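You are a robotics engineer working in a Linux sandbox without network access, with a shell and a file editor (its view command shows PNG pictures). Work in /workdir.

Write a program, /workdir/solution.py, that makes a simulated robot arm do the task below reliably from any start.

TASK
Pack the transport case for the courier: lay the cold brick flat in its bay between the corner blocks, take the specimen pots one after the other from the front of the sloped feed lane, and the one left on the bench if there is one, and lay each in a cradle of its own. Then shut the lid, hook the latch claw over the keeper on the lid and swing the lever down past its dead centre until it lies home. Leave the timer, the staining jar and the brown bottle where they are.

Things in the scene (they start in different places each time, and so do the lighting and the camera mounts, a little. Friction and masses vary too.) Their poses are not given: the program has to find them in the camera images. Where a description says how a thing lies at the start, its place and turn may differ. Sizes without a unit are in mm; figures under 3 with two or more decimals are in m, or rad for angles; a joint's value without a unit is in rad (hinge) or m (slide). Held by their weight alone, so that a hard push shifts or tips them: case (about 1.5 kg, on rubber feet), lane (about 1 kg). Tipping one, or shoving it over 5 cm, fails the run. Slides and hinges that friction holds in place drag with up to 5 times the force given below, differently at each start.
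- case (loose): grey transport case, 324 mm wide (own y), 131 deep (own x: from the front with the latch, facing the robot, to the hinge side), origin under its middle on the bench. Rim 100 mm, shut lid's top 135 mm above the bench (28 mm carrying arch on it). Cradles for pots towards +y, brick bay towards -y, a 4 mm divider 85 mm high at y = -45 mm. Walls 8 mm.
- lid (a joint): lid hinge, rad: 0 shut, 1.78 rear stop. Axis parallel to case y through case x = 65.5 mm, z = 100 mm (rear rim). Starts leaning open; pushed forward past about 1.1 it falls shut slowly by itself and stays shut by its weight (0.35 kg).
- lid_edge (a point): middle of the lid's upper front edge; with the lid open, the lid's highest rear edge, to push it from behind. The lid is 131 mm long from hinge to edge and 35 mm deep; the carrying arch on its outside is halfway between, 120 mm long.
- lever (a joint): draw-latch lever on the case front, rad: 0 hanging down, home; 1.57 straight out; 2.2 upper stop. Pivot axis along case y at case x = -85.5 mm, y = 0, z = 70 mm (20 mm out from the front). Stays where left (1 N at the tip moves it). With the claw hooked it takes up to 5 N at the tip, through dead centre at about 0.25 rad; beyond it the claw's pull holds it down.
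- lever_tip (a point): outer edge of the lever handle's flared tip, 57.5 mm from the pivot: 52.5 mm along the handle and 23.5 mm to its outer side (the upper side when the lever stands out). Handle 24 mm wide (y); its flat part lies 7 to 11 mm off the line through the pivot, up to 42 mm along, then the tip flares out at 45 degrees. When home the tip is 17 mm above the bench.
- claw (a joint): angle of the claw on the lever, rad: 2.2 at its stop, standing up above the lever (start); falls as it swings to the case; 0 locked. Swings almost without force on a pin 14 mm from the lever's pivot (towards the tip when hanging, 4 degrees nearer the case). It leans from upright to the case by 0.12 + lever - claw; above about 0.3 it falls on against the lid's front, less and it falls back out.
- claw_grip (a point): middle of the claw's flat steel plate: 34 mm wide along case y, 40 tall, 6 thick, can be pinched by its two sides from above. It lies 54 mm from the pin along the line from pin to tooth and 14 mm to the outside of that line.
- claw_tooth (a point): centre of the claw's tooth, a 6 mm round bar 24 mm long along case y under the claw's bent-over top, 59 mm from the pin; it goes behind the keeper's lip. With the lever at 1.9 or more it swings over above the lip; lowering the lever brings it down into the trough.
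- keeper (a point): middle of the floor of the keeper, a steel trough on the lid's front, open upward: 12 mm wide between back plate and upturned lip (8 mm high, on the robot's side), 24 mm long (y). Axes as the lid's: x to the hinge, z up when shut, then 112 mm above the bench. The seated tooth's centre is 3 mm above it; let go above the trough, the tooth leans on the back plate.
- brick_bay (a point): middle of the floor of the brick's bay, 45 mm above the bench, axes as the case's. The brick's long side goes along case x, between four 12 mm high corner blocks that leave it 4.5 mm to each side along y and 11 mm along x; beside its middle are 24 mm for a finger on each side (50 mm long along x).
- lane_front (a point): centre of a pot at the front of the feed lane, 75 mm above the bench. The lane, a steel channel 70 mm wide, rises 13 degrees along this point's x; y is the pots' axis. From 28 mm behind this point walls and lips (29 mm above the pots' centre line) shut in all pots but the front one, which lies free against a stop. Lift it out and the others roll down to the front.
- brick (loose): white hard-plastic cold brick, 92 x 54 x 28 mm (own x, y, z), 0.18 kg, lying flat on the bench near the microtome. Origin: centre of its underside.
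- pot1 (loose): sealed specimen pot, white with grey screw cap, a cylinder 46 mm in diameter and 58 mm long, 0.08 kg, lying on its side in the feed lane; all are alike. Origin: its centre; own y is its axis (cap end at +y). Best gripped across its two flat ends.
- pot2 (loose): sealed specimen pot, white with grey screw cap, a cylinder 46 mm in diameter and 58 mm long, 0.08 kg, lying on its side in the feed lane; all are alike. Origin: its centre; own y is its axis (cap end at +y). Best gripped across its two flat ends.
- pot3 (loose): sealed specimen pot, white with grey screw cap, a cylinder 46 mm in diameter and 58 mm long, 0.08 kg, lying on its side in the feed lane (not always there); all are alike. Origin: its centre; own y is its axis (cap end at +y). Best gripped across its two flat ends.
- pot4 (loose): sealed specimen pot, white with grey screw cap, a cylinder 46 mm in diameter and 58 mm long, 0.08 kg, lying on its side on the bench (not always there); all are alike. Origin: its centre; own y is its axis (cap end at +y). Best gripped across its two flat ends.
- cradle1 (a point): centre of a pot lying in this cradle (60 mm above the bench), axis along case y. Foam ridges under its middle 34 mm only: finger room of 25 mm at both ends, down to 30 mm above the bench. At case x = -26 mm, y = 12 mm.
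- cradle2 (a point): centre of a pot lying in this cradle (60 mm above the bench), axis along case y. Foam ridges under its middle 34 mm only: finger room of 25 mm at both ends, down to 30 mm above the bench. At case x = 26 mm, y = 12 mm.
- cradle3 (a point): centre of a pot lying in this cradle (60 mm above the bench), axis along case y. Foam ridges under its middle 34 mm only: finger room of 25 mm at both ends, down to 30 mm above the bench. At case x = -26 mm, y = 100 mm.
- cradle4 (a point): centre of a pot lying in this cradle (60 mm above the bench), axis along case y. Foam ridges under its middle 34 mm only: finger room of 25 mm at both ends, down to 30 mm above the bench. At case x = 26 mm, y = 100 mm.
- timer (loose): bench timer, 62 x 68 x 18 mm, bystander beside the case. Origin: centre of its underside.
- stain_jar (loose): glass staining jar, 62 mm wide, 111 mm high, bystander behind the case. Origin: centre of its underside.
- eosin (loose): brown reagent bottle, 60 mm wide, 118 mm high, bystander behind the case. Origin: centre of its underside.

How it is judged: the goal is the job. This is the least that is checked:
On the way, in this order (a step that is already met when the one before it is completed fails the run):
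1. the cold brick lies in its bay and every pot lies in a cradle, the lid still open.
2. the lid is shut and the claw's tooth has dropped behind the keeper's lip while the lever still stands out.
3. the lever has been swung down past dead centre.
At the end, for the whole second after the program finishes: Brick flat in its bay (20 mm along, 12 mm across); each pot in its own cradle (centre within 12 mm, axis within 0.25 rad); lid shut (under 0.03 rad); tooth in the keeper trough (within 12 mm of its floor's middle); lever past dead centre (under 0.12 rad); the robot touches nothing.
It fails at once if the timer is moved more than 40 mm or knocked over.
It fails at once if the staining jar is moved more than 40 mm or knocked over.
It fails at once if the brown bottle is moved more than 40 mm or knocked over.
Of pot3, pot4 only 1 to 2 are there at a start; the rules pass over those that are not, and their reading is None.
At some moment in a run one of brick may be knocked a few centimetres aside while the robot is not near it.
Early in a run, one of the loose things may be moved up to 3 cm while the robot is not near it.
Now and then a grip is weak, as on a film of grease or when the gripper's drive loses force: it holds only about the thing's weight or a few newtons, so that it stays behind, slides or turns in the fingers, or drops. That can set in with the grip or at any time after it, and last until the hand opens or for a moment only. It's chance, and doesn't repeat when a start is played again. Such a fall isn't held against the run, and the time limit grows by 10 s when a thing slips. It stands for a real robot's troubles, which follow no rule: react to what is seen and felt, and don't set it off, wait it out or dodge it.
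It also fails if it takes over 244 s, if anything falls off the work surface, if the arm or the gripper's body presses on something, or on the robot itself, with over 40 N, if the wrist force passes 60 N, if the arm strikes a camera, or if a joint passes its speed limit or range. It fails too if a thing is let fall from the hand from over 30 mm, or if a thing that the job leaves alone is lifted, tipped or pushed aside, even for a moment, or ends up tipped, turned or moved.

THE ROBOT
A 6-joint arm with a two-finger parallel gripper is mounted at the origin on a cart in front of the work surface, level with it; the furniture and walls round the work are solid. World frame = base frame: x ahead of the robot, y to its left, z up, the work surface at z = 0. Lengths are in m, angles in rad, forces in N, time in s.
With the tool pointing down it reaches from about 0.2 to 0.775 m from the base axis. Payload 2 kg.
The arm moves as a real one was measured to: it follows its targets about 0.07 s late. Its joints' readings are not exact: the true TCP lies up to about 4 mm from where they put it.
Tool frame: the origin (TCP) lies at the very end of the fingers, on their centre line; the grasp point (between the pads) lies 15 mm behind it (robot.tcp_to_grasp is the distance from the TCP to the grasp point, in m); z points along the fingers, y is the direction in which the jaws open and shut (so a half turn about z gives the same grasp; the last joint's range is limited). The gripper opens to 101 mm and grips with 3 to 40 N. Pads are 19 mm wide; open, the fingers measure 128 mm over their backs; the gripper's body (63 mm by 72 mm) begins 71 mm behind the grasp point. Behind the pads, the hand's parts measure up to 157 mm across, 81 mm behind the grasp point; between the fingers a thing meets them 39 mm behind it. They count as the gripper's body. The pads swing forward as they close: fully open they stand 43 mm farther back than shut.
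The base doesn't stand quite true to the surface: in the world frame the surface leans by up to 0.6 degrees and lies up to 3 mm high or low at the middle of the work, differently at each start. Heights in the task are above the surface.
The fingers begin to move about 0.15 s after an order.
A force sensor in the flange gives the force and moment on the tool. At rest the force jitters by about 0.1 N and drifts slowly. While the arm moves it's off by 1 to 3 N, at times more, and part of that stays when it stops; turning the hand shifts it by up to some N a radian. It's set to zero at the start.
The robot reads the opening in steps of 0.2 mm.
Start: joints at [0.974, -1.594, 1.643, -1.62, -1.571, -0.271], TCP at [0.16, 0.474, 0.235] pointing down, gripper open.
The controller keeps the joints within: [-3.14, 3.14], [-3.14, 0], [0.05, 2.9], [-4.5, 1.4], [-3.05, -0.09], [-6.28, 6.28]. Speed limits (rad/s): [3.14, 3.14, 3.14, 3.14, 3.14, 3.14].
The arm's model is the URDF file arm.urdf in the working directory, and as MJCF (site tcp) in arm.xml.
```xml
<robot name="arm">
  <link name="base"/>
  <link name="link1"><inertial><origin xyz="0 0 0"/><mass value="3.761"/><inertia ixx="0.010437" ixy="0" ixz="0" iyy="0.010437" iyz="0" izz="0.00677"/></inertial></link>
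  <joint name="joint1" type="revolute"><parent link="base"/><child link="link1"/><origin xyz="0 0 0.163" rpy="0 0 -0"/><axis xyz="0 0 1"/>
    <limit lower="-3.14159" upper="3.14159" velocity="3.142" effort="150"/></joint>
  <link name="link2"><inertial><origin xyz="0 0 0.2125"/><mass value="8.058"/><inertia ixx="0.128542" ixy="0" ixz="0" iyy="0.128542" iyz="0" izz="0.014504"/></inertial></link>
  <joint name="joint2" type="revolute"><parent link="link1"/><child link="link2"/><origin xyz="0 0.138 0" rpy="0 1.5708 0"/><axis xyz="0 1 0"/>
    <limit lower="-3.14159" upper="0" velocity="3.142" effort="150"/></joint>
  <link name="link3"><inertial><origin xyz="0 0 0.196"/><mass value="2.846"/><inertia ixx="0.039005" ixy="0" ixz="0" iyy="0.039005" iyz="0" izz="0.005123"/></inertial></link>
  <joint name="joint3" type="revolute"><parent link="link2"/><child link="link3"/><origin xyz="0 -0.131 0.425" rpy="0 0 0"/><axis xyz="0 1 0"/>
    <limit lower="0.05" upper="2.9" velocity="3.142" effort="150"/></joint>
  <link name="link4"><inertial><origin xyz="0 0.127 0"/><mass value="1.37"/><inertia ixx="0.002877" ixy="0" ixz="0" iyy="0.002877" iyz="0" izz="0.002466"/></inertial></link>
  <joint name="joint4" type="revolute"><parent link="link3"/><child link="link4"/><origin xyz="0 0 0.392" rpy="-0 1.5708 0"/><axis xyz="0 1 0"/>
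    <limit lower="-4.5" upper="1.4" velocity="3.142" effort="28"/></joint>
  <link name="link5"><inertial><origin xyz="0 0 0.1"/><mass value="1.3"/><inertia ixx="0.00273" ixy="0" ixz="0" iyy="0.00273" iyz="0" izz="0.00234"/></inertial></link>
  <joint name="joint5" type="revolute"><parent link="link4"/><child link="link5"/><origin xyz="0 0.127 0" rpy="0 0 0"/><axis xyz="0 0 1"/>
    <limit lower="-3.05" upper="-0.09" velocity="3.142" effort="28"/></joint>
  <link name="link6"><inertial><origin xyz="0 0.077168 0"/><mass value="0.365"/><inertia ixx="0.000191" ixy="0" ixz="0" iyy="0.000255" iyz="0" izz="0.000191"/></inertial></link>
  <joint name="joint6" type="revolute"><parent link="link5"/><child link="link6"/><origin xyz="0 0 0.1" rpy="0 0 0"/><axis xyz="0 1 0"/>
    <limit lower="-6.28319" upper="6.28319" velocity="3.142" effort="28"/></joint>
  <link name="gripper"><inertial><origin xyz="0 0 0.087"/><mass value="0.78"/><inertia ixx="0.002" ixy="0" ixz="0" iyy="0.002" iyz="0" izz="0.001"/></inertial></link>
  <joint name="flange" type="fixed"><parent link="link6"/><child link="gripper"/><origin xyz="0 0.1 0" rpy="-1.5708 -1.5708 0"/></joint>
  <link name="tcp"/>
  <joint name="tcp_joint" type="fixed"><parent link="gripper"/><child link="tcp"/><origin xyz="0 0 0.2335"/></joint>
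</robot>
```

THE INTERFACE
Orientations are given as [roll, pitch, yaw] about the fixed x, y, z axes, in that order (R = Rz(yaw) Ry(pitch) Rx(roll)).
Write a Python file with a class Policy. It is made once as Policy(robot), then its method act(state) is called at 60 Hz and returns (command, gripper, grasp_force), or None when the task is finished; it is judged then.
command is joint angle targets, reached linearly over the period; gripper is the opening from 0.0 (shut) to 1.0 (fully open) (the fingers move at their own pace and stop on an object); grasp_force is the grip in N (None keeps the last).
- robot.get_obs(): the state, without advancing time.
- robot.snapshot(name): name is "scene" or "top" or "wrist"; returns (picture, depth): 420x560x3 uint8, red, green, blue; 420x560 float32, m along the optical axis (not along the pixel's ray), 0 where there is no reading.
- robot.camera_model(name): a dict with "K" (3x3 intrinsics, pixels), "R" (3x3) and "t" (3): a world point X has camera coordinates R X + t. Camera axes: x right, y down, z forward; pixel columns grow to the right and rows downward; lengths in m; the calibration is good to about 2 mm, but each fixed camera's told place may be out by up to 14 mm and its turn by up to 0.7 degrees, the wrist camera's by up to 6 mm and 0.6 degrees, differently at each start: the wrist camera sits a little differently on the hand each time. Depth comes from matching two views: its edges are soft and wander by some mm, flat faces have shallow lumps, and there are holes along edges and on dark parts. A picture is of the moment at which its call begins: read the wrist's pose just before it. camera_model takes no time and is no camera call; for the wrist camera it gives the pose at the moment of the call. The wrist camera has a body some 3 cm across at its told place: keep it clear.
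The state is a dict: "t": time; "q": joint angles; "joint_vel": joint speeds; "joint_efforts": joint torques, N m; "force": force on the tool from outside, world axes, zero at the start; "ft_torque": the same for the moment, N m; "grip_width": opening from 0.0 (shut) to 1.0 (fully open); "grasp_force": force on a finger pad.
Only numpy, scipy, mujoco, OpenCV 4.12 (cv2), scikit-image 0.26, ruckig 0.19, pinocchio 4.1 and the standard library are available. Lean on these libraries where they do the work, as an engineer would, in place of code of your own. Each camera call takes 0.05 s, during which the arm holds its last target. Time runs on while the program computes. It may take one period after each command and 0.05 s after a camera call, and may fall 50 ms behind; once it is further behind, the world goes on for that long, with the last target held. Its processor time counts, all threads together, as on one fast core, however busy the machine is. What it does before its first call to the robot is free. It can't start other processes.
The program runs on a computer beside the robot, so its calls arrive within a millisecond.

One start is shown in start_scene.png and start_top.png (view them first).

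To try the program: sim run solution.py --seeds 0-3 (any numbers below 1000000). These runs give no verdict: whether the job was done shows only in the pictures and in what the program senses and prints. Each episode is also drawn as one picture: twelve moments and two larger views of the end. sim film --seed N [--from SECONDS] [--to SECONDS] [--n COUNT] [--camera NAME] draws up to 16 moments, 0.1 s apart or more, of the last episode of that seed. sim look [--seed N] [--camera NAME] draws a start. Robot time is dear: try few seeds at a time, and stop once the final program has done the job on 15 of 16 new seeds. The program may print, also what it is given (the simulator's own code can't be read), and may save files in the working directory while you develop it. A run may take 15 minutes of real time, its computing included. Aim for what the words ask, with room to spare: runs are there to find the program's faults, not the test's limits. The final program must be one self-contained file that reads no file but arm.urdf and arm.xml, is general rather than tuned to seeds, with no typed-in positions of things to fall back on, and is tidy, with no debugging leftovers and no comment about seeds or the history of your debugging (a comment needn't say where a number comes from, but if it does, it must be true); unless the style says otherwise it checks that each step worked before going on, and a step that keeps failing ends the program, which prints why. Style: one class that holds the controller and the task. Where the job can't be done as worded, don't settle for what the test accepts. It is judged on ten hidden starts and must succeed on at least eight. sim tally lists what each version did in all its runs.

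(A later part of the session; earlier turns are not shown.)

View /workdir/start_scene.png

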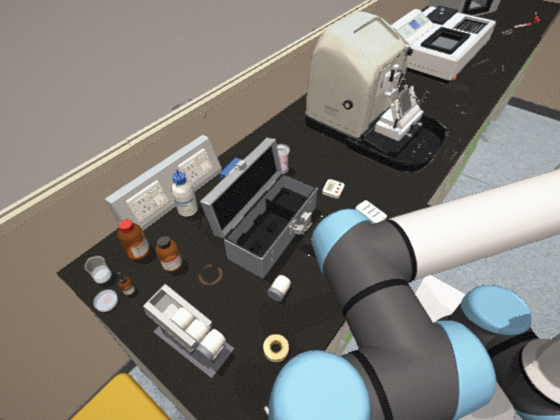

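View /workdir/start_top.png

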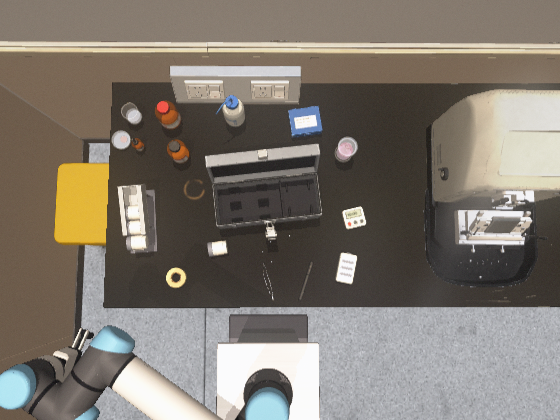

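```bash
cd /workdir; cat > solution.py <<'E'
"""Pack the transport case, shut its lid and close its draw latch.

The top camera says roughly where things are. The wrist camera, calibrated against the case at the
start, measures them. Packing is a loop of looking into the case and fetching what is missing or
lies wrong, so a slip or a drop is put right by the same steps as the first try.

Units are m, rad, N and s. Frames are 4x4 matrices. A hand pose is [x, y, z, heading, tilt, roll]:
with all angles zero the fingers point down, the jaws close along y and the camera is on the robot's
side; a positive tilt swings the fingertips away from the camera's side.
"""
from collections import deque
from itertools import product
from types import SimpleNamespace

import cv2
import mujoco
import numpy as np
import ruckig
from scipy.optimize import least_squares
from scipy.spatial import cKDTree
from scipy.spatial.transform import Rotation

DT = 1 / 60
UP = np.array([0.0, 0.0, 1.0])

# Arm and hand.
POINTING_DOWN = np.diag([-1.0, 1.0, -1.0])
FAST, CARRY, NEAR, CREEP = 0.45, 0.25, 0.05, 0.012
JOINT_SPEED = 2.2
ELBOW_FOLD = 2.65
FULL_OPENING = 0.101
GRIP_FORCE = 30.0
PAD_HALF_WIDTH = 0.0095
LINK_LENGTH, LINK_SINE_SHUT = 0.055, 0.058
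CONTACT_FORCE = 5.0

# Loose things: half sizes along their own axes.
HALF = {"pot": np.array([0.023, 0.029, 0.023]), "brick": np.array([0.046, 0.027, 0.014])}
LANE_SLOPE = np.radians(13)

# The case, in its own frame. Seats are centres of the things in them, in the order of filling.
SEATS = {"brick": np.array([[0, -0.100, 0.059]]),
         "pot": np.array([[0.026, 0.012, 0.06], [-0.026, 0.012, 0.06],
                          [0.026, 0.100, 0.06], [-0.026, 0.100, 0.06]])}
BAY_FLOOR, RIM, LID_TOP, INNER_END = 0.045, 0.100, 0.135, 0.154
# Flat faces: axis, sign of the normal, and two corners that agree along that axis.
BENCH_AND_OUTSIDE = [
    (2, 1, (-0.25, -0.30, 0), (0.20, 0.30, 0)),
    (0, -1, (-0.0655, -0.150, 0.015), (-0.0655, -0.030, 0.090)),
    (0, -1, (-0.0655, 0.030, 0.015), (-0.0655, 0.150, 0.090)),
    (1, -1, (-0.055, -0.162, 0.015), (0.055, -0.162, 0.090)),
    (1, 1, (-0.055, 0.162, 0.015), (0.055, 0.162, 0.090))]
INSIDE = [
    (0, -1, (0.0575, -0.145, 0.062), (0.0575, 0.145, 0.092)),
    (0, 1, (-0.0575, -0.145, 0.062), (-0.0575, 0.145, 0.092)),
    (1, 1, (-0.050, -0.154, 0.055), (0.050, -0.154, 0.092)),
    (1, -1, (-0.050, 0.154, 0.050), (0.050, 0.154, 0.092)),
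    (1, 1, (-0.050, -0.043, 0.045), (0.050, -0.043, 0.077)),
    (1, -1, (-0.050, -0.047, 0.055), (0.050, -0.047, 0.077)),
    (2, 1, (-0.050, -0.125, BAY_FLOOR), (0.050, -0.075, BAY_FLOOR))]
# Solid boxes of the open case: four walls, divider, lid in three steps, latch.
CASE_BOXES = np.array([
    [(-0.0655, -0.162, 0), (-0.0575, 0.162, RIM)], [(0.0575, -0.162, 0), (0.0655, 0.162, RIM)],
    [(-0.0655, -0.162, 0), (0.0655, -0.154, RIM)], [(-0.0655, 0.154, 0), (0.0655, 0.162, RIM)],
    [(-0.0575, -0.047, 0.03), (0.0575, -0.043, 0.085)],
    [(0.0655, -0.162, 0.095), (0.110, 0.162, 0.145)], [(0.074, -0.162, 0.145), (0.120, 0.162, 0.19)],
    [(0.083, -0.162, 0.19), (0.130, 0.162, 0.245)],
    [(-0.130, -0.018, 0.06), (-0.092, 0.018, 0.152)]])

# Lid and latch, as (x, z) in the case's frame or (along, outward) on the part.
HINGE, LID_EDGE, LID_OPEN = np.array([0.0655, RIM]), np.array([0.131, 0.035]), 1.78
PIVOT, LEVER_TIP = np.array([-0.0855, 0.070]), np.array([0.0525, 0.0235])
LEVER_OUTLINE = np.r_[np.linspace((0.028, 0.010), (0.041, 0.010), 5),
                      np.linspace((0.043, 0.012), (0.0525, 0.022), 7)]
CLAW_OUTLINE = np.linspace((0.038, 0.017), (0.070, 0.017), 12)
PIN_RADIUS, PIN_LAG, TOOTH_RADIUS = 0.014, 0.07, 0.059
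TROUGH_X, LIP_TOP = (-0.0815, -0.066), 0.120
LEVER_RAISED, LEVER_HOOKED, LEVER_HOME = 1.9, 1.25, 0.08
LATCH_TILT = 0.4


def frame(rotation, origin):
    result = np.eye(4)
    result[:3, :3], result[:3, 3] = rotation, origin
    return result


def nudge(step):
    """The frame for a rotation vector followed by a shift."""
    return frame(Rotation.from_rotvec(step[:3]).as_matrix(), step[3:6])


def from_frame(f, points):
    return np.asarray(points) @ f[:3, :3].T + f[:3, 3]


def into_frame(f, points):
    return (np.asarray(points) - f[:3, 3]) @ f[:3, :3]


def unit(v):
    return v / (np.linalg.norm(v, axis=-1, keepdims=True) + 1e-12)


def axes_about(axis):
    """A rotation matrix whose y column is the given axis."""
    x = unit(np.cross(axis, np.eye(3)[np.argmin(abs(axis))]))
    return np.column_stack([x, axis, np.cross(x, axis)])


def box_distance(points, low, high):
    """Signed distance from an axis-aligned box."""
    excess = np.maximum(low - points, points - high)
    return np.linalg.norm(np.maximum(excess, 0), axis=-1) + np.minimum(excess.max(axis=-1), 0)


def box_grid(low, high, pitch):
    """Points that fill an axis-aligned box, its surface included."""
    ticks = [np.linspace(a, b, int(np.ceil((b - a) / pitch)) + 1) for a, b in zip(low, high)]
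    return np.stack(np.meshgrid(*ticks), -1).reshape(-1, 3)


def hand_frame(pose):
    turn = Rotation.from_euler("ZYX", [pose[3], -pose[4], pose[5]])
    return frame(turn.as_matrix() @ POINTING_DOWN, pose[:3])


def hand_pose(f):
    """The inverse of hand_frame, with the heading in a range that the last joint can follow."""
    heading, pitch, roll = Rotation.from_matrix(f[:3, :3] @ POINTING_DOWN).as_euler("ZYX")
    return np.r_[f[:3, 3], (heading + 4.2) % (2 * np.pi) - 4.2, -pitch, roll]


def setback(opening):
    """How far the fingertips stand behind the TCP at an opening."""
    sine = LINK_SINE_SHUT + opening / (2 * LINK_LENGTH)
    return LINK_LENGTH * (np.sqrt(1 - LINK_SINE_SHUT ** 2) - np.sqrt(1 - sine ** 2))


def on_lever(angle, points):
    s, c = np.sin(angle), np.cos(angle)
    return PIVOT + np.asarray(points) @ np.array([[-s, -c], [-c, s]])


def on_claw(lever, lean, points):
    s, c = np.sin(lean), np.cos(lean)
    return on_lever(lever - PIN_LAG, (PIN_RADIUS, 0)) + np.asarray(points) @ np.array([[s, c], [-c, s]])


def on_lid(angle, points):
    s, c = np.sin(angle), np.cos(angle)
    return HINGE + np.asarray(points) @ np.array([[-c, s], [s, c]])


class Policy:
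    """Controller and task. Steps that take time are generators that yield once per period."""

    def __init__(self, robot):
        cv2.setNumThreads(1)
        self.robot = robot
        self.model = mujoco.MjModel.from_xml_path("arm.xml")
        self.data = mujoco.MjData(self.model)
        self.rng = np.random.default_rng(0)
        self.skin = {kind: self.sample_skin(kind) for kind in HALF}
        self.case_points = np.vstack([box_grid(low, high, 0.008) for low, high in CASE_BOXES])
        self.forces = deque(maxlen=3)
        self.state = self.q = self.pose = self.parked = None
        self.opening = FULL_OPENING
        self.mount_fix = np.eye(4)       # from the wrist camera's told frame to its true one
        self.scale_fix = np.ones(3)      # of its points, along its own axes
        self.case = None
        self.lane = None                 # front of the lane, and the level direction up it
        self.sites = {}                  # per kind: places where a loose one may lie
        self.clutter = np.empty((0, 3))  # what the last look saw, to keep clear of
        self.spare = None                # a free place on the bench, and the clutter round it
        self.job = self.run()

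    def act(self, state):
        self.state = state
        self.forces.append(np.array(state["force"]))
        try:
            next(self.job)
        except StopIteration:
            return None
        except RuntimeError as reason:
            self.report(f"stopped: {reason}")
            return None
        return self.q, self.opening / FULL_OPENING, GRIP_FORCE

    def report(self, text):
        print(f"{self.state['t']:6.1f} s  {text}")

    # ------------------------------------------------------------------ the task

    def run(self):
        self.q = np.array(self.state["q"])
        self.pose = self.parked = hand_pose(self.forward(self.q))
        self.survey()
        pots = yield from self.count_pots()
        yield from self.calibrate()
        yield from self.pack({"brick": 1, "pot": pots})
        yield from self.shut_lid()
        yield from self.hook_claw()
        yield from self.lock_lever()
        self.report("done: the case is packed, shut and latched")

    def count_pots(self):
        """How many pots there are in the lane and on the bench."""
        view, things = yield from self.look_at(self.lane.front)
        front = next((t for t in things if self.at_lane_front(t)), None)
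        if front is None:
            raise RuntimeError("no pot is seen at the front of the lane")
        uphill = self.lane_axes(front)[:, 0]
        in_lane = 1
        while True:
            row = frame(front.frame[:3, :3], front.centre + in_lane * 2 * HALF["pot"][0] * uphill)
            crown = (abs(self.distance_to("pot", row, view.points)) < 0.003) & (view.normals[:, 2] > 0.8)
            if crown.sum() < 40:
                break
            in_lane += 1
        on_bench = []
        for site in self.sites["pot"][1:]:
            _, things = yield from self.look_at(site)
            on_bench += [t.centre for t in things if t.kind == "pot" and self.height(t.centre) < 0.04
                         and all(np.linalg.norm(t.centre - known) > 0.04 for known in on_bench)]
        self.sites["pot"] = [front.centre] + on_bench
        self.report(f"pots: {in_lane} in the lane, {len(on_bench)} on the bench")
        return in_lane + len(on_bench)

    def calibrate(self):
        """Correct the wrist camera by viewing the case from three headings and touching its floor."""
        views = []
        for turn in (-np.pi, -np.pi / 2, 0):
            yield from self.travel(self.over_case(-0.015, 0, 0.28, turn=turn))
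            views.append((yield from self.look()))
        self.fit_case(views, BENCH_AND_OUTSIDE + INSIDE, calibrate=True)
        self.opening = 0.0
        x, y, _ = SEATS["brick"][0]
        yield from self.travel(self.over_case(x, y, BAY_FLOOR + 0.04))
        yield from self.move(self.over_case(x, y, BAY_FLOOR + 0.012), NEAR, CONTACT_FORCE)
        touch = yield from self.move(self.over_case(x, y, BAY_FLOOR - 0.015), CREEP, CONTACT_FORCE)
        if touch is None:
            raise RuntimeError("the floor of the brick's bay is not where it is seen")
        error = (self.height(touch) - BAY_FLOOR) * self.case[:3, 2]
        self.mount_fix[:3, 3] += error @ views[-1].told[:3, :3]
        self.case[:3, 3] += error
        yield from self.move(self.over_case(x, y, RIM + 0.03))
        self.report(f"wrist camera corrected by {np.round(self.mount_fix[:3, 3] * 1e3, 1)} mm")

    def pack(self, wanted):
        """Fetch things until the case is seen to hold all of them, each in its seat."""
        free, strays = {kind: list(range(len(SEATS[kind]))) for kind in SEATS}, []
        setbacks = 0
        while True:
            missing = [kind for kind in wanted if len(SEATS[kind]) - len(free[kind]) < wanted[kind]]
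            if not missing and not strays:
                self.report("all is packed")
                return
            if setbacks > 6:
                raise RuntimeError(f"packing keeps failing ({', '.join(missing)} still to be seated)")
            for stray in strays:
                self.sites[stray.kind].insert(0, stray.centre)
            kind = max(strays, key=lambda t: t.centre[2]).kind if strays else missing[0]
            before = sum(map(len, free.values()))
            grasp = yield from self.find(kind)
            if (yield from self.pick(grasp)):
                yield from self.deliver(grasp, SEATS[kind][(free[kind] or [0])[0]])
            free, strays = yield from self.inspect()
            setbacks += sum(map(len, free.values())) >= before

    def inspect(self):
        """Look into the case: the free seats per kind, and the things in it that are not seated."""
        self.opening = FULL_OPENING
        yield from self.travel(self.over_case(-0.01, 0, 0.21))
        view = yield from self.look()
        self.fit_case([view], BENCH_AND_OUTSIDE + INSIDE)
        free, strays = {kind: list(range(len(SEATS[kind]))) for kind in SEATS}, []
        for thing in self.detect(view, self.case[:3, 3], 0.22):
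            seat = self.seat_of(thing)
            if seat in free[thing.kind]:
                free[thing.kind].remove(seat)
            elif seat is None and (abs(into_frame(self.case, thing.centre)[:2]) < (0.07, 0.165)).all():
                strays.append(thing)
        self.report(f"seated: {1 - len(free['brick'])} brick, {4 - len(free['pot'])} pots; "
                    f"lying wrong in the case: {len(strays)}")
        return free, strays

    def find(self, kind):
        """Go through the likely places, then ask the top camera; returns a grasp on a loose thing."""
        for surveyed in (False, True):
            if surveyed:
                yield from self.travel(self.parked)
                yield from self.wait(0.2)
                self.survey()
            sites = self.sites[kind]
            while sites:
                grasp = yield from self.grasp_near(kind, sites[0])
                if grasp is not None:
                    return grasp
                sites.pop(0)
        raise RuntimeError(f"a {kind} is still missing, and none is seen where the hand can get at it")

    def grasp_near(self, kind, site):
        """A grasp on the loose thing nearest to a site, measured from right above it, or None."""
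        for _ in range(3):
            view, things = yield from self.look_at(site)
            loose = [t for t in things if t.kind == kind and self.seat_of(t) is None]
            for thing in sorted(loose, key=lambda t: np.linalg.norm(t.centre - site)):
                if np.linalg.norm((thing.centre - site)[:2]) > 0.05:
                    site = thing.centre
                    break
                solid = view.points[view.facing > 0.35]
                self.clutter = solid[self.distance_to(kind, thing.frame, solid) > 0.005][::3]
                grasp = self.plan_grasp(thing)
                if grasp is not None:
                    if self.spare is None:
                        self.spare = SimpleNamespace(place=thing.centre, clutter=self.clutter)
                    return grasp
            else:
                return None
        return None

    def pick(self, grasp):
        """Grip and lift; True if the thing has come along."""
        kind = grasp.thing.kind
        above = grasp.pose - np.r_[0.045 * hand_frame(grasp.pose)[:3, 2], 0, 0, 0]
        self.opening = grasp.opening
        yield from self.travel(above)
        yield from self.wait(0.15)
        blocked = yield from self.move(grasp.pose, NEAR, CONTACT_FORCE)
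        if blocked is None:
            yield from self.wait(0.1)
            yield from self.set_fingers(0.0)
        if blocked is not None or abs(self.width() - grasp.width) > 0.004:
            self.report(f"no proper grip on the {kind}")
            yield from self.set_fingers(grasp.opening)
            yield from self.move(above, NEAR * 2)
            return False
        lift = self.lane_axes(grasp.thing)[:, 2] if self.at_lane_front(grasp.thing) else UP
        yield from self.move(grasp.pose + np.r_[0.065 * lift, 0, 0, 0], NEAR * 2)
        yield from self.wait(0.1)
        return self.holding(kind)

    def deliver(self, grasp, seat):
        """Lay the held thing in a seat, or on the bench if it can't go in the way it is held."""
        kind = grasp.thing.kind
        held = np.linalg.inv(hand_frame(grasp.pose)) @ grasp.thing.frame
        for _ in range(3 if grasp.direct else 0):
            goal = self.seating_pose(kind, held, seat)
            hover = goal + np.r_[(RIM + 0.02 + HALF[kind][2] - seat[2]) * UP, 0, 0, 0]
            yield from self.travel(hover, load=(kind, held))
            view = yield from self.look()
            if not self.holding(kind):
                return
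            self.fit_case([view], BENCH_AND_OUTSIDE + INSIDE)
            seen = self.measure_held(view, kind)
            if seen is None:
                break
            held = seen
            goal = self.seating_pose(kind, held, seat)
            if abs(held[1, 1]) < 0.99 or self.clearance(goal, grasp.width, self.case_obstacles()) < 0.001:
                break
            yield from self.move(np.r_[goal[:2], self.pose[2], goal[3:]], CARRY)
            if (yield from self.lower(kind, goal, 0.045, 0.005)):
                return
            self.report(f"the {kind} meets something above its seat")
            yield from self.move(np.r_[self.pose[:2], hover[2], self.pose[3:]], NEAR * 2)
        yield from self.set_aside(kind, held)

    def set_aside(self, kind, held):
        """Lay the held thing flat on the spare place, to be picked up afresh."""
        self.report(f"laying the {kind} on the bench for a new grip")
        top = held[:3, 2] if kind == "brick" else UP - held[:3, 1] * held[2, 1]
        top = -unit(top) * np.sign(top[2])
        level = Rotation.align_vectors([UP], [POINTING_DOWN @ top])[0].as_matrix() @ POINTING_DOWN
        centre = self.spare.place + (HALF[kind][2] - self.height(self.spare.place)) * UP
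        obstacles = np.vstack([self.case_obstacles(), self.spare.clutter[self.height(self.spare.clutter) > 0.01]])
        options = []
        for heading in np.arange(-4, 3) * np.pi / 4:
            rotation = Rotation.from_rotvec(heading * UP).as_matrix() @ level
            pose = hand_pose(frame(rotation, centre - rotation @ held[:3, 3]))
            if self.reachable(pose):
                room = min(self.clearance(pose, self.width(), obstacles), 0.015)
                options.append((room - 0.001 * abs(heading), pose))
        if not options:
            raise RuntimeError(f"the {kind} can't be laid down the way it is held")
        goal = max(options, key=lambda option: option[0])[1]
        yield from self.travel(goal + np.r_[0.06 * UP, 0, 0, 0], load=(kind, held))
        self.sites[kind].insert(0, centre)
        yield from self.lower(kind, goal, 0.04, np.inf)

    def lower(self, kind, goal, slow_from, slack):
        """Lower the held thing until it rests and let go; False if it rests over slack too high."""
        if not self.holding(kind):
            return True
        for above, speed in ((slow_from, NEAR * 2), (0.005, NEAR), (-0.003, CREEP)):
            touch = yield from self.move(goal + np.r_[above * UP, 0, 0, 0], speed, CONTACT_FORCE)
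            if touch is not None:
                break
        if self.holding(kind) and touch is not None and touch[2] - goal[2] > slack:
            return False
        yield from self.set_fingers(min(self.width() + 0.008, FULL_OPENING))
        yield from self.move(self.pose + np.r_[0.05 * UP, 0, 0, 0], NEAR * 2)
        return True

    def holding(self, kind):
        """Whether the fingers are still on a thing; if not, the place is noted for the search."""
        if self.width() > 0.02:
            return True
        self.report(f"the {kind} has slipped from the hand")
        self.sites[kind].insert(0, self.last_held)
        return False

    def shut_lid(self):
        """Draw the lid forward from behind with shut fingers until it falls."""
        self.opening = 0.0
        tilt, y, z = 0.25, 0.045, on_lid(LID_OPEN, LID_EDGE)[1] - 0.016
        behind = on_lid(LID_OPEN, LID_EDGE)[0] + 0.03
        for release_angle in (0.95, 0.8):
            yield from self.travel(self.over_case(behind, y, 0.28, tilt))
            yield from self.move(self.over_case(behind, y, z, tilt), NEAR * 2, 2 * CONTACT_FORCE)
            end = on_lid(release_angle, LID_EDGE)[0] + 2 * PAD_HALF_WIDTH
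            yield from self.move(self.over_case(end, y, z, tilt), NEAR, 3 * CONTACT_FORCE)
            yield from self.move(self.pose + np.r_[0.07 * UP, 0, 0, 0])
            yield from self.wait(1.0)
            for _ in range(4):
                if (yield from self.read_latch()).lid_shut:
                    self.report("the lid is shut")
                    return
                yield from self.wait(0.7)
        raise RuntimeError("the lid does not shut")

    def hook_claw(self):
        """Tip the claw against the lid and lower the lever until the tooth is behind the lip."""
        latch = yield from self.read_latch()
        for _ in range(6):
            over_trough = TROUGH_X[0] < latch.tooth[0] < TROUGH_X[1]
            if over_trough and latch.tooth[1] < LIP_TOP + 0.001:
                self.report("the tooth is behind the keeper's lip")
                return
            if over_trough:
                yield from self.press_lever(latch.lever, min(LEVER_HOOKED, latch.lever - 0.15))
            elif latch.lever < LEVER_RAISED - 0.05:
                yield from self.raise_lever(latch.lever)
            else:
                yield from self.tip_claw(latch)
            latch = yield from self.read_latch()
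        raise RuntimeError("the claw does not hook over the keeper")

    def lock_lever(self):
        latch = yield from self.read_latch()
        for _ in range(3):
            yield from self.press_lever(latch.lever, -0.03)
            latch = yield from self.read_latch()
            if not (latch.lid_shut and TROUGH_X[0] < latch.tooth[0] < TROUGH_X[1]):
                raise RuntimeError("the claw has come off the keeper")
            if latch.lever < LEVER_HOME:
                return
        raise RuntimeError("the lever does not go home")

    def tip_claw(self, latch):
        """Push the claw's plate until the tooth is about to meet the keeper's back plate."""
        tilt, contact = 0.25, (0.064, 0.017)
        pin_x = on_claw(latch.lever, 0, (0, 0))[0]
        lean = np.arcsin((np.mean(TROUGH_X) - 0.001 - pin_x) / TOOTH_RADIUS)
        x_end, z = on_claw(latch.lever, lean, contact)
        x_start = on_claw(latch.lever, latch.lean, contact)[0] - 0.012
        start = self.finger_at((x_start, z), tilt, (PAD_HALF_WIDTH, 0))
        yield from self.descend_to(start)
        yield from self.move(self.finger_at((x_end, z), tilt, (PAD_HALF_WIDTH, 0)), NEAR / 2, CONTACT_FORCE)
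        yield from self.wait(0.3)
        yield from self.move(self.pose + np.r_[-0.015 * self.case[:3, 0], 0, 0, 0], NEAR)

    def press_lever(self, start, end):
        """Swing the lever down with the end of the shut fingers on its tip."""
        def pose_at(angle):
            tilt = np.interp(angle, (1.0, 1.9), (LATCH_TILT, 0))
            # Near home the flare is steeper than the fingers' end, and meets their far edge first.
            rise = PAD_HALF_WIDTH * np.tan(max(np.pi / 4 - tilt - angle, 0))
            return self.finger_at(on_lever(angle, LEVER_TIP), tilt, (-0.001, -rise))

        yield from self.descend_to(pose_at(start) + np.r_[0.01 * UP, 0, 0, 0])
        yield from self.move(pose_at(start), NEAR / 2, 3 * CONTACT_FORCE)
        yield from self.swing(pose_at, start, end)
        yield from self.move(self.pose - np.r_[0.03 * hand_frame(self.pose)[:3, 2], 0, 0, 0], NEAR * 2)

    def raise_lever(self, start):
        """Swing the lever up with the side of the shut fingers under its tip."""
        def pose_at(angle):
            return self.finger_at(on_lever(angle, LEVER_TIP), LATCH_TILT, (PAD_HALF_WIDTH + 0.003, 0.01))

        away = np.r_[-0.025 * self.case[:3, 0], 0, 0, 0]
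        yield from self.descend_to(pose_at(start) + away)
        yield from self.move(pose_at(start), NEAR / 2, 3 * CONTACT_FORCE)
        yield from self.swing(pose_at, start, LEVER_RAISED + 0.15)
        yield from self.move(self.pose + away, NEAR)

    def swing(self, pose_at, start, end):
        """Follow the lever round, slowly near home, and stop when it resists too much."""
        rest, angle = self.force(), start
        while abs(end - angle) > 1e-6 and np.linalg.norm(self.force() - rest) < 18:
            rate = min(0.6, 0.15 + 2 * abs(angle - start), 0.12 + 1.2 * abs(end - angle))
            angle += np.clip(end - angle, -rate * DT, rate * DT)
            self.command(pose_at(angle))
            yield
        yield from self.wait(0.1)

    def finger_at(self, point, tilt, contact):
        """The pose that puts a spot of the shut fingers, (ahead, up) from the TCP, on (x, z)."""
        s, c = np.sin(tilt), np.cos(tilt)
        x, z = point - np.asarray(contact) @ np.array([[c, s], [-s, c]])
        return self.over_case(x, 0, z, tilt)

    def descend_to(self, pose):
        yield from self.move(np.r_[pose[:2], self.case[2, 3] + 0.18, pose[3:]])
        yield from self.move(pose + np.r_[0.02 * UP, 0, 0, 0], CARRY)
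        yield from self.move(pose, NEAR, 2 * CONTACT_FORCE)
        yield from self.wait(0.1)

    def read_latch(self):
        """View the case's front: is the lid shut, and how do lever, claw and tooth stand."""
        goal = self.over_case(-0.11, 0, 0.22, LATCH_TILT)
        if self.pose[2] < goal[2] - 0.05:
            yield from self.move(np.r_[self.pose[:2], goal[2] - 0.04, self.pose[3:]])
        yield from self.move(goal)
        view = yield from self.look()
        self.fit_case([view], BENCH_AND_OUTSIDE)
        latch = self.measure_latch(view)
        self.report(f"lid {'shut' if latch.lid_shut else 'open'}, lever {latch.lever:.2f} rad, "
                    f"tooth at {np.round(latch.tooth * 1e3)} mm")
        return latch

    # ------------------------------------------------------------------ planning

    def over_case(self, x, y, z, tilt=0.0, turn=0.0):
        """A hand pose given in the case's frame."""
        heading = np.arctan2(self.case[1, 0], self.case[0, 0])
        return np.r_[from_frame(self.case, (x, y, z)), heading + turn, tilt, 0]

    def height(self, points):
        return into_frame(self.case, points)[..., 2]

    def case_obstacles(self):
        return from_frame(self.case, self.case_points)

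    def seat_of(self, thing):
        """The index of the seat that a thing lies properly in, or None."""
        local = np.linalg.inv(self.case) @ thing.frame
        if thing.kind == "pot":
            aligned, room = abs(local[1, 1]) > np.cos(0.17), (0.006, 0.009, 0.005)
        else:
            aligned = abs(local[1, 1]) > np.cos(0.17) and abs(local[2, 2]) > np.cos(0.07)
            room = (0.014, 0.007, 0.004)
        inside = (abs(SEATS[thing.kind] - local[:3, 3]) < room).all(axis=1)
        return int(np.argmax(inside)) if aligned and inside.any() else None

    def at_lane_front(self, thing):
        return (thing.kind == "pot" and abs(self.height(thing.centre) - 0.075) < 0.012
                and np.linalg.norm((thing.centre - self.lane.front)[:2]) < 0.075)

    def lane_axes(self, pot):
        """Columns: up the lane's slope, across the lane, and square to its floor."""
        level = unit(np.cross(pot.frame[:3, 1], UP))
        level *= np.sign(level @ self.lane.direction)
        uphill = level * np.cos(LANE_SLOPE) + UP * np.sin(LANE_SLOPE)
        across = np.cross(UP, level)
        return np.column_stack([uphill, across, np.cross(uphill, across)])

    def seating_pose(self, kind, held, seat):
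        """The hand pose that puts a thing, held at the given frame in the hand, in its seat."""
        tilt = 0.0
        if kind == "brick":
            tilt = np.arctan(held[0, 2] / held[2, 2])
        # By an end wall the thing is laid a little inward, to leave room for the knuckles.
        inward = np.sign(seat[1]) * (0.003 if kind == "pot" else 0.001) * (INNER_END - abs(seat[1]) < 0.06)
        pose = self.over_case(seat[0], seat[1] - inward, seat[2], tilt)
        pose[:3] -= hand_frame(pose)[:3, :3] @ (held[:3, 3] * (1, 0, 1))
        return pose

    def plan_grasp(self, thing):
        """The plainest grasp with room for the hand, or None.

        Only a direct one, on a pot's ends or a flat brick's sides, lets the thing go into its seat.
        """
        x_axis, y_axis, z_axis = thing.frame[:3, :3].T
        size = 2 * HALF[thing.kind]
        # Jaw direction, width, reach of the fingertips past the centre, side that must end up on top.
        if thing.kind == "brick":
            holds = [(y_axis, size[1], 0.002, z_axis), (x_axis, size[0], 0.002, z_axis)]
        else:
            across = [unit(np.cross(y_axis, UP))]
            if abs(y_axis[2]) > 0.9:
                across = [x_axis * np.cos(a) + z_axis * np.sin(a) for a in np.arange(6) * np.pi / 6]
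            holds = [(y_axis, size[1], 0.004, None)]
            holds += [(jaw, size[0], 0.011, np.cross(jaw, y_axis)) for jaw in across]
        options = []
        for (rank, (jaw, width, reach, top)), sign, lean, (gap, shallow) in product(
                enumerate(holds), (1, -1), (0, 0.2, -0.2, 0.45, -0.45, 0.78, -0.78),
                ((0.018, 0), (0.009, 0), (0.009, 0.007))):
            if abs(jaw[2]) > 0.75:
                continue
            down = unit(jaw * jaw[2] - UP)
            approach = down * np.cos(lean) + np.cross(jaw, down) * np.sin(lean)
            askew = 0 if top is None else np.arccos(min(abs(approach @ top), 1))
            if askew > 0.85:
                continue
            axes = np.column_stack([np.cross(sign * jaw, approach), sign * jaw, approach])
            pose = hand_pose(frame(axes, thing.centre + approach * (reach - shallow + setback(width))))
            direct = rank == 0 and askew < 0.2
            cost = 3 * (not direct) + abs(lean) + askew + 0.1 * abs(pose[3]) + 60 * shallow - 20 * gap
            options.append(SimpleNamespace(cost=cost, thing=thing, pose=pose, width=width, direct=direct,
                                           opening=min(width + gap, FULL_OPENING)))
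        obstacles = np.vstack([self.case_obstacles(), self.clutter])
        obstacles = obstacles[np.linalg.norm(obstacles - thing.centre, axis=1) < 0.05 + 2 * obstacles[:, 2].clip(0.03)]
        best, best_score = None, -np.inf
        for grasp in sorted(options, key=lambda option: option.cost):
            if -grasp.cost < best_score:
                break
            room = self.clearance(grasp.pose, grasp.opening, obstacles)
            score = -grasp.cost - 300 * max(0.005 - room, 0)
            if room > 0 and score > best_score and self.reachable(grasp.pose):
                best, best_score = grasp, score
        return best

    def clearance(self, pose, opening, obstacles, load=None):
        """Least distance from points to the hand, to the room it came through, and to its load."""
        hand = hand_frame(pose)
        points = into_frame(hand, obstacles)
        points = points[(abs(points[:, :2]) < 0.14).all(axis=1) & (points[:, 2] < 0.08)]
        if len(points) == 0:
            return np.inf
        folded = np.column_stack([points[:, 0], abs(points[:, 1]), points[:, 2]])
        pad, tip, w = opening / 2, -setback(opening), PAD_HALF_WIDTH
        boxes = [((-w, pad, -1), (w, pad + 0.0135, tip)),              # pad
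                 ((-w, pad, -1), (w, pad + 0.0185, tip - 0.032)),      # finger root
                 ((-w, 0, -1), (w, pad + 0.022, tip - 0.042)),         # knuckle, lower half
                 ((-w, 0, -1), (w, pad + 0.028, tip - 0.047)),         # knuckle and links
                 ((-0.032, -1e-3, -1), (0.032, 0.036, -0.086)),        # body
                 ((0, -1e-3, -1), (0.115, 0.03, -0.15))]               # camera
        gaps = [box_distance(folded, np.array(low), np.array(high)).min() for low, high in boxes]
        if load is not None:
            gaps.append(self.distance_to(load[0], load[1], points).min())
        return min(gaps)

    def reachable(self, pose):
        q = self.q
        start = self.pose
        for share in (0.25, 0.5, 0.75, 1):
            q = self.inverse(start + share * (pose - start), q)
            if q is None:
                return False
        return q[2] < ELBOW_FOLD

    # ------------------------------------------------------------------ motion

    def forward(self, q):
        self.data.qpos[:] = q
        mujoco.mj_kinematics(self.model, self.data)
        return frame(self.data.site("tcp").xmat.reshape(3, 3), self.data.site("tcp").xpos)

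    def inverse(self, pose, q):
        """Joint angles near q for a hand pose, or None if there are none within the limits."""
        goal, jacobian = hand_frame(pose), np.zeros((6, 6))
        for _ in range(25):
            now = self.forward(q)
            error = np.r_[goal[:3, 3] - now[:3, 3], Rotation.from_matrix(goal[:3, :3] @ now[:3, :3].T).as_rotvec()]
            if abs(error).max() < 1e-5:
                low, high = self.model.jnt_range.T
                return q if ((q > low + 0.05) & (q < high - 0.05)).all() else None
            mujoco.mj_comPos(self.model, self.data)
            mujoco.mj_jacSite(self.model, self.data, jacobian[:3], jacobian[3:], self.model.site("tcp").id)
            step = np.linalg.solve(jacobian.T @ jacobian + 1e-6 * np.eye(6), jacobian.T @ error)
            q = q + step / max(1, abs(step).max() / 0.4)
        return None

    def command(self, pose):
        q = self.inverse(pose, self.q)
        if q is None:
            raise RuntimeError(f"the arm can't reach {np.round(pose, 3)}")
        self.pose, self.q = pose, q

    def force(self):
        return np.mean(self.forces, axis=0)

    def width(self):
        return self.state["grip_width"] * FULL_OPENING

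    def wait(self, seconds):
        for _ in range(round(seconds / DT)):
            yield

    def set_fingers(self, opening):
        """Order an opening and wait until the fingers have come to rest."""
        self.opening = opening
        yield from self.wait(0.2)
        widths = deque(maxlen=10)
        for _ in range(round(2.5 / DT)):
            widths.append(self.width())
            if len(widths) == widths.maxlen and np.ptp(widths) < 0.0003:
                break
            yield

    def move(self, goal, speed=FAST, force_limit=np.inf):
        """Move in a straight line. If the force changes by the limit, stop and return the TCP's place."""
        request, path = ruckig.InputParameter(6), ruckig.Trajectory(6)
        request.current_position, request.target_position = list(self.pose), list(goal)
        along = np.maximum(abs(unit(goal[:3] - self.pose[:3])), 0.01)
        limits = np.r_[speed * along, 1.6, 0.8, 0.8]
        request.max_velocity = list(limits)
        request.max_acceleration = list(limits * 3)
        request.max_jerk = list(limits * 20)
        request.synchronization = ruckig.Synchronization.Phase
        ruckig.Ruckig(6).calculate(request, path)
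        rest, clock, pace = self.force(), 0.0, 1.0
        while clock < path.duration:
            clock += DT * pace
            before = self.q
            self.command(np.array(path.at_time(min(clock, path.duration))[0]))
            pace = min(1.0, pace * JOINT_SPEED * DT / (abs(self.q - before).max() + 1e-9))
            yield
            here = self.forward(self.state["q"])[:3, 3]
            if self.state["grasp_force"] > 1 and self.width() > 0.04:
                self.last_held = here
            if np.linalg.norm(self.force() - rest) > force_limit:
                self.command(np.r_[here, self.pose[3:]])
                return here
        return None

    def travel(self, goal, load=None):
        """Rise to the lowest height that clears what is known, cross over, and come down."""
        obstacles = np.vstack([self.case_obstacles(), self.clutter])
        obstacles = obstacles[self.height(obstacles) > RIM - 0.02]
        opening = max(self.opening, self.width())
        lowest = max(goal[2], self.case[2, 3] + (0.16 if load is None else 0.14))
        steps = 2 + int(np.linalg.norm((goal - self.pose)[:2]) / 0.03 + abs(goal[3] - self.pose[3]) / 0.4)
        for z in lowest + np.arange(0, 0.17, 0.02):
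            start, end = self.pose.copy(), goal.copy()
            start[2], end[2] = max(start[2], min(z, lowest + 0.0) if False else z), z
            if all(self.clearance(pose, opening, obstacles, load) > 0.01 for pose in np.linspace(start, end, steps)):
                break
        for pose in (start, end, goal):
            if abs(pose - self.pose).max() > 1e-4:
                yield from self.move(pose, FAST if load is None and pose is not goal else CARRY)

    # ------------------------------------------------------------------ seeing

    @staticmethod
    def back_project(depth, intrinsics):
        rows, columns = np.indices(depth.shape, dtype=np.float32)
        return np.stack([(columns - intrinsics[0, 2]) / intrinsics[0, 0] * depth,
                         (rows - intrinsics[1, 2]) / intrinsics[1, 1] * depth, depth], -1)

    @staticmethod
    def camera_frame(camera):
        return np.linalg.inv(frame(camera["R"], camera["t"]))

    def survey(self):
        """Find roughly, with the top camera, the case, the lane and what may be brick or pot."""
        camera = self.robot.camera_model("top")
        picture, depth = self.robot.snapshot("top")
        world = from_frame(self.camera_frame(camera), self.back_project(depth, camera["K"]))
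        radius = np.linalg.norm(world[..., :2], axis=-1)
        near = (depth > 0) & (radius > 0.25) & (radius < 0.9) & (world[..., 0] > 0.2)
        level = world[near & (abs(world[..., 2]) < 0.04)][::10]
        plane = least_squares(lambda p: level[:, :2] @ p[:2] + p[2] - level[:, 2], np.zeros(3),
                              loss="cauchy", f_scale=0.003).x
        world[..., 2] -= world[..., :2] @ plane[:2] + plane[2]
        height, pale = world[..., 2], picture.min(axis=-1)

        def blobs(mask):
            mask &= near
            count, labels = cv2.connectedComponents(cv2.morphologyEx(mask.astype(np.uint8), cv2.MORPH_CLOSE, np.ones((3, 3))))
            for label in range(1, count):
                points = world[mask & (labels == label)]
                if len(points) > 40:
                    centre, size, angle = cv2.minAreaRect(points[:, :2].astype(np.float32))
                    angle = np.radians(angle) + (size[0] < size[1]) * np.pi / 2
                    yield SimpleNamespace(points=points, centre=np.r_[centre, 0], length=max(size), width=min(size),
                                          top=np.percentile(points[:, 2], 90),
                                          direction=np.array([np.cos(angle), np.sin(angle), 0]))

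        def best(candidates, length, width, top, name):
            def misfit(blob):
                return abs(blob.length - length) + abs(blob.width - width) + abs(blob.top - top)
            blob = min(candidates, key=misfit, default=None)
            if blob is None or misfit(blob) > 0.1:
                raise RuntimeError(f"the top camera does not show the {name}")
            return blob

        if self.case is None:
            lid = best(blobs(height > 0.19), 0.324, 0.05, 0.23, "case's open lid")
            back = np.cross(lid.direction, UP)
            back *= np.sign(back @ lid.centre)
            origin = lid.centre - back * on_lid(LID_OPEN, LID_EDGE * (1, 0.5))[0]
            self.case = frame(np.column_stack([back, np.cross(UP, back), UP]), origin)
            lane = best(blobs((height > 0.065) & (pale > 60)), 0.21, 0.075, 0.135, "feed lane")
            along = (lane.points - lane.centre) @ lane.direction
            ends = [np.percentile(lane.points[side * along > 0.05, 2], 90) for side in (1, -1)]
            direction = lane.direction * np.sign(ends[0] - ends[1])
            front = lane.centre - direction * (lane.length / 2 - HALF["pot"][0]) + 0.075 * UP
            self.lane = SimpleNamespace(front=front, direction=direction)
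        grey = picture.max(axis=-1) - pale < 45
        low = [blob for blob in blobs((height > 0.012) & (height < 0.1) & (pale > 120) & grey)
               if 0.03 < blob.length < 0.16 and blob.width > 0.02 and blob.top < 0.075
               and np.linalg.norm(blob.centre) < 0.76]
        bricks = sorted(low, key=lambda blob: abs(blob.length - 0.092) + abs(blob.width - 0.054))
        self.sites = {"brick": [blob.centre + blob.top / 2 * UP for blob in bricks],
                      "pot": [self.lane.front] + [blob.centre + blob.top / 2 * UP for blob in low
                                                  if blob.top > 0.034]}

    def look_at(self, site):
        """Look from above a site with open fingers; returns the view and the things near it."""
        self.opening = FULL_OPENING
        heading = self.over_case(0, 0, 0)[3]
        goal = np.r_[site[:2] + 0.01 * unit(site[:2]), max(site[2] + 0.11, 0.17), heading, 0, 0]
        while self.clearance(goal, FULL_OPENING, self.case_obstacles()) < 0.02:
            goal[2] += 0.02
        yield from self.travel(goal)
        view = yield from self.look()
        return view, self.detect(view, site, 0.25)

    def look(self):
        """Let the arm come to rest and take a wrist picture, as points with normals."""
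        yield from self.wait(0.25)
        hand = self.forward(self.robot.get_obs()["q"])
        camera = self.robot.camera_model("wrist")
        picture, depth = self.robot.snapshot("wrist")
        return self.make_view(picture, depth, camera, hand)

    def make_view(self, picture, depth, camera, hand):
        weight = cv2.GaussianBlur((depth > 0).astype(np.float32), (0, 0), 1.2)
        smooth = cv2.GaussianBlur(depth, (0, 0), 1.2) / np.maximum(weight, 1e-3)
        grid = self.back_project(smooth, camera["K"])[::2, ::2].astype(np.float32)
        normals = unit(np.cross(np.gradient(grid, axis=0), np.gradient(grid, axis=1)))
        facing = -(normals * unit(grid)).sum(axis=-1)
        told = self.camera_frame(camera)
        ahead = from_frame(np.linalg.inv(hand) @ told, grid)[..., 2]
        keep = (weight[::2, ::2] > 0.7) & (facing > 0.15) & (ahead > -0.045) & (grid[..., 2] < 0.8)
        true = told @ self.mount_fix
        return SimpleNamespace(
            hand=hand, told=told, camera=true, intrinsics=camera["K"], depth=depth, keep=keep,
            raw=grid[keep], facing=facing[keep], pale=picture[::2, ::2][keep].min(axis=-1),
            points=from_frame(true, grid[keep] * self.scale_fix), normals=normals[keep] @ true[:3, :3].T)

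    def fit_case(self, views, faces, calibrate=False):
        """Fit the case's flat faces, and if asked the wrist camera's errors, to the views."""
        # Case turn and shift, camera turn and shift, camera scale across and along its axis.
        spread = np.repeat([0.02, 0.02, 0.01, 0.005, 0.01], [3, 3, 3, 3, 2])[:14 if calibrate else 6]

        def unpack(x):
            if not calibrate:
                return self.case @ nudge(x), self.mount_fix, self.scale_fix
            return self.case @ nudge(x), nudge(x[6:12]), 1 + x[[12, 12, 13]]

        def residuals(x, matches):
            case, mount, scale = unpack(x)
            to_case = np.linalg.inv(case)
            errors = [(from_frame(to_case @ told @ mount, raw * scale) * picks).sum(axis=1) - levels
                      for told, raw, picks, levels in matches]
            return np.r_[np.concatenate(errors) / 0.001, x / spread]

        x = np.zeros(len(spread))
        for tolerance in (0.045, 0.02, 0.008, 0.004):
            case, mount, scale = unpack(x)
            matches, wall_points = [], 0
            for view in views:
                to_case = np.linalg.inv(case) @ view.told @ mount
                normals = view.normals @ case[:3, :3]
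                chosen, axes, levels = [], [], []
                for axis, sign, low, high in faces:
                    margin = tolerance * np.eye(3)[axis]
                    index = np.flatnonzero(sign * normals[:, axis] > 0.9)
                    index = index[::1 + len(index) // 4000]
                    points = from_frame(to_case, view.raw[index] * scale)
                    index = index[((points > low - margin) & (points < high + margin)).all(axis=1)]
                    index = index[::1 + len(index) // 200]
                    chosen += list(index)
                    axes += [axis] * len(index)
                    levels += [low[axis]] * len(index)
                    wall_points += len(index) * (axis < 2)
                matches.append((view.told, view.raw[chosen], np.eye(3)[axes], np.array(levels)))
            x = least_squares(residuals, x, args=(matches,), loss="soft_l1", x_scale=spread, max_nfev=12).x
        if wall_points < 60:
            raise RuntimeError("the wrist camera does not show the case")
        self.case, self.mount_fix, self.scale_fix = unpack(x)

    @staticmethod
    def distance_to(kind, place, points):
        """Signed distance of points from a brick or pot at the given frame."""
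        local, half = into_frame(place, points), HALF[kind]
        if kind == "pot":
            local, half = np.column_stack([np.hypot(local[:, 0], local[:, 2]), local[:, 1]]), half[:2]
        return box_distance(local, -half, half)

    def sample_skin(self, kind):
        """Points and normals spread over a brick's or pot's surface."""
        grid = box_grid(-HALF[kind] - 0.004, HALF[kind] + 0.004, 0.004)
        distance = self.distance_to(kind, np.eye(4), grid)
        normals = unit(np.column_stack([self.distance_to(kind, np.eye(4), grid + 1e-5 * step) - distance
                                        for step in np.eye(3)]))
        shell = (distance > -0.004) & (distance < 0.0005)
        return (grid - normals * distance[:, None])[shell], normals[shell]

    def detect(self, view, around, radius):
        """The bricks and pots that a view shows within a radius of a place."""
        local = into_frame(self.case, view.points)
        chosen = np.flatnonzero((view.pale > 70) & (view.facing > 0.3) & (local[:, 2] > 0.008)
                                & (np.linalg.norm((view.points - around)[:, :2], axis=1) < radius))
        for low, high in CASE_BOXES:
            chosen = chosen[~((local[chosen] > low - 0.004) & (local[chosen] < high + 0.004)).all(axis=1)]
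        rows, columns = (index[chosen] for index in np.nonzero(view.keep))
        mask = np.zeros(view.keep.shape, np.uint8)
        mask[rows, columns] = 1
        labels = cv2.connectedComponents(mask, connectivity=4)[1][rows, columns]
        things = []
        for label in np.flatnonzero(np.bincount(labels) > 120):
            blob = chosen[labels == label]
            blob = blob[::1 + len(blob) // 3000]
            for guess in (self.guess_from_face, self.guess_from_curve) * 3:
                if len(blob) < 120:
                    break
                points, normals = view.points[blob], view.normals[blob]
                kind, place, used = guess(points, normals)
                thing = self.confirm(view, kind, place, points) if kind else None
                if thing is not None:
                    used = self.distance_to(kind, thing.frame, points) < 0.005
                    if all(np.linalg.norm(thing.centre - other.centre) > 0.025 for other in things):
                        things.append(thing)
                blob = blob[~used]
        return things

    def guess_from_face(self, points, normals):
        """Take the largest flat face among the points for a brick's side or a pot's end.

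        Returns the kind (None if it is neither), its frame, and the points that are done with.
        """
        nothing = np.zeros(len(points), bool)
        seeds = self.rng.choice(len(points), 40)
        offsets = normals[seeds] @ points.T - (normals[seeds] * points[seeds]).sum(axis=1, keepdims=True)
        face = max((abs(offsets) < 0.003) & (normals[seeds] @ normals.T > 0.95), key=np.count_nonzero)
        for _ in range(2):
            if face.sum() < 80:
                return None, None, nothing
            middle = points[face].mean(axis=0)
            axes = np.linalg.svd(points[face] - middle, full_matrices=False)[2]
            normal = axes[2] * np.sign(axes[2] @ normals[face].mean(axis=0))
            face = (abs((points - middle) @ normal) < 0.002) & (normals @ normal > 0.7)
        centre, size, angle = cv2.minAreaRect(((points[face] - middle) @ axes[:2].T).astype(np.float32))
        angle = np.radians(angle) + (size[0] < size[1]) * np.pi / 2
        centre, size = middle + np.array(centre) @ axes[:2], np.sort(size)[::-1]
        long = np.array([np.cos(angle), np.sin(angle)]) @ axes[:2]
        short = np.cross(normal, long)
        if (abs(size + 0.004 - 2 * HALF["pot"][0]) < 0.006).all():
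            return "pot", frame(axes_about(normal), centre - normal * HALF["pot"][1]), nothing
        for sides, through, columns in (((0, 1), 2, (long, short, normal)), ((0, 2), 1, (long, normal, -short)),
                                        ((1, 2), 0, (normal, long, short))):
            if (abs(size + 0.004 - 2 * HALF["brick"][list(sides)]) < 0.009).all():
                return "brick", frame(np.column_stack(columns), centre - normal * HALF["brick"][through]), nothing
        return None, None, nothing

    def guess_from_curve(self, points, normals):
        """Take the best patch of a pot's curvature among the points for a pot; returns as above."""
        radius, half_length, _ = HALF["pot"]
        cores = points - radius * normals
        a, b = self.rng.choice(len(points), (2, 1500))
        axes = np.cross(normals[a], normals[b])
        apart = cores[a] - cores[b]
        good = ((np.linalg.norm(axes, axis=1) > 0.5) & (np.linalg.norm(apart, axis=1) < 2 * half_length)
                & (np.linalg.norm(np.cross(apart, unit(axes)), axis=1) < 0.005))
        if not good.any():
            return None, None, np.zeros(len(points), bool)

        def support(core, axis):
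            offset = cores - core
            return (np.linalg.norm(np.cross(offset, axis), axis=1) < 0.006) & (abs(offset @ axis) < 2 * half_length)

        trials = list(zip((cores[a] + cores[b])[good][:30] / 2, unit(axes[good][:30])))
        core, axis = max(trials, key=lambda trial: support(*trial).sum())
        for _ in range(2):
            side = support(core, axis)
            if side.sum() < 80:
                return None, None, side
            core, axis = cores[side].mean(axis=0), np.linalg.eigh(normals[side].T @ normals[side])[1][:, 0]
        return "pot", frame(axes_about(axis), core), side

    def confirm(self, view, kind, place, points):
        """Fit a guess to the points; returns the thing if the depth picture bears it out, or None."""
        for tolerance in (0.006, 0.003):
            close = points[abs(self.distance_to(kind, place, points)) < tolerance]
            if len(close) < 80:
                return None
            close = close[::1 + len(close) // 500]
            fit = least_squares(lambda x: np.r_[self.distance_to(kind, place @ nudge(x), close) / 0.001, 10 * x[:3], 300 * x[3:]],
                                np.zeros(6), loss="soft_l1", x_scale=[1, 1, 1, 0.03, 0.03, 0.03], max_nfev=8)
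            place = place @ nudge(fit.x)
            if kind == "pot":
                local = into_frame(place, points)
                side = (abs(np.hypot(local[:, 0], local[:, 2]) - HALF[kind][0]) < 0.002) & (abs(local[:, 1]) < 0.045)
                ends = np.percentile(local[side, 1], (1, 99)) if side.any() else (0, 0)
                if np.ptp(ends) > 0.046:
                    place = place @ frame(np.eye(3), (0, np.mean(ends), 0))
        skin, normals = from_frame(place, self.skin[kind][0]), self.skin[kind][1] @ place[:3, :3].T
        if self.height(skin).min() < -0.012:
            return None
        visible = (unit(view.camera[:3, 3] - skin) * normals).sum(axis=1) > 0.4
        seen = into_frame(view.camera, skin[visible]) / self.scale_fix
        pixels = np.rint((seen / seen[:, 2:]) @ view.intrinsics.T)[:, :2].astype(int)
        inside = ((pixels >= 0) & (pixels < view.depth.shape[::-1])).all(axis=1)
        depth = view.depth[pixels[inside, 1], pixels[inside, 0]]
        beyond = (depth - seen[inside, 2])[depth > 0]
        matched, seen_through = (abs(beyond) < 0.004).sum() / len(seen), (beyond > 0.01).sum() / len(seen)
        if matched < 0.55 or seen_through > 0.12:
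            return None
        return SimpleNamespace(kind=kind, frame=place, centre=place[:3, 3], matched=matched, through=seen_through)

    def measure_held(self, view, kind):
        """The frame, in the hand, of the thing between the fingers, or None."""
        for thing in self.detect(view, view.hand[:3, 3], 0.08):
            held = np.linalg.inv(view.hand) @ thing.frame
            if thing.kind == kind and np.linalg.norm(held[:3, 3]) < 0.045:
                return held
        return None

    def measure_latch(self, view):
        x, y, z = into_frame(self.case, view.points).T
        lid = z[(abs(x + 0.04) < 0.018) & (abs(y) > 0.04) & (abs(y) < 0.15) & (view.normals[:, 2] > 0.8)]
        profile = np.column_stack([x, z])[(abs(y) < 0.009) & (x < -0.075) & (x > -0.18) & (z > 0.008)]
        if len(profile) < 20:
            raise RuntimeError("the wrist camera does not show the latch")
        tree = cKDTree(profile)

        def best(angles, outline):
            return min(angles, key=lambda angle: np.minimum(tree.query(outline(angle))[0], 0.005).mean())

        lever = best(np.arange(-0.1, 2.3, 0.01), lambda angle: on_lever(angle, LEVER_OUTLINE))
        lean = best(np.arange(lever - 2.2, 0.8, 0.01), lambda angle: on_claw(lever, angle, CLAW_OUTLINE))
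        return SimpleNamespace(lid_shut=len(lid) > 100 and abs(np.median(lid) - LID_TOP) < 0.003,
                               lever=lever, lean=lean, tooth=on_claw(lever, lean, (TOOTH_RADIUS, 0)))
E
cat > dev/off1.py <<'E'
import sys,time;sys.path[:0]=['dev','.']
from u import *
from solution import *
S=pickle.load(open('data/p1.pkl','rb'))
class R:
    def camera_model(s,n):return S[0]['c']
    def snapshot(s,n):return S[0]['im'],S[0]['de']
P=Policy(R());P.q=S[0]['st']['q'];P.pose=hand_pose(P.forward(P.q))
t=time.time();P.survey();print(time.time()-t,P.case,P.lane,P.sites)
def V(i):
    s=S[i];return P.make_view(s['im'],s['de'],s['c'],frame(s['R'],s['p']))
t=time.time();vs=[V(i) for i in (10,11,12)];print(time.time()-t)
P.fit_case(vs,BENCH_AND_OUTSIDE+INSIDE,True);print(time.time()-t,P.case,P.mount_fix,P.scale_fix,sep='\n')
c0=P.case.copy()
for i in range(7,19):
    v=V(i);t=time.time();P.case=c0
    try:P.fit_case([v],BENCH_AND_OUTSIDE+INSIDE)
    except RuntimeError as e:print(e)
    d=np.linalg.inv(c0)@P.case;t1=time.time();P.case=c0
    print(S[i]['tag'],d[:3,3]*1e3,Rotation.from_matrix(d[:3,:3]).as_rotvec(),round(t1-t,2))
    th=P.detect(v,S[i]['p'],.25);print('   det',round(time.time()-t1,2))
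    for x in th:
        t=time.time();solid=v.points[v.facing>.35];P.clutter=solid[P.distance_to(x.kind,x.frame,solid)>.005][::3]
        g=P.plan_grasp(x)
        print('     ',x.kind,x.centre,x.frame[:3,1],round(x.matched,2),round(x.through,2),P.at_lane_front(x),g and (g.pose,g.opening,g.direct),round(time.time()-t,2))
    if i in(14,16,17):print(P.measure_latch(v))
for i in (1,4):
    s=S[i];W=cloud(s['c'],s['de'])[s['de']>0];told=P.camera_frame(s['c']);T=into_frame(frame(s['R'],s['p']),from_frame(told@P.mount_fix,into_frame(told,W)*P.scale_fix))
    tip=-setback(s['st']['grip_width']*.101);m=(T[:,2]<tip-.008)&(T[:,2]>tip-.025)
    for sg in(1,-1):
        a=T[m&(T[:,1]*sg>0)];print(np.median(a[abs(a[:,0])<.004,1]),np.percentile(a[:,0],75))
E
python3 dev/off1.py
```

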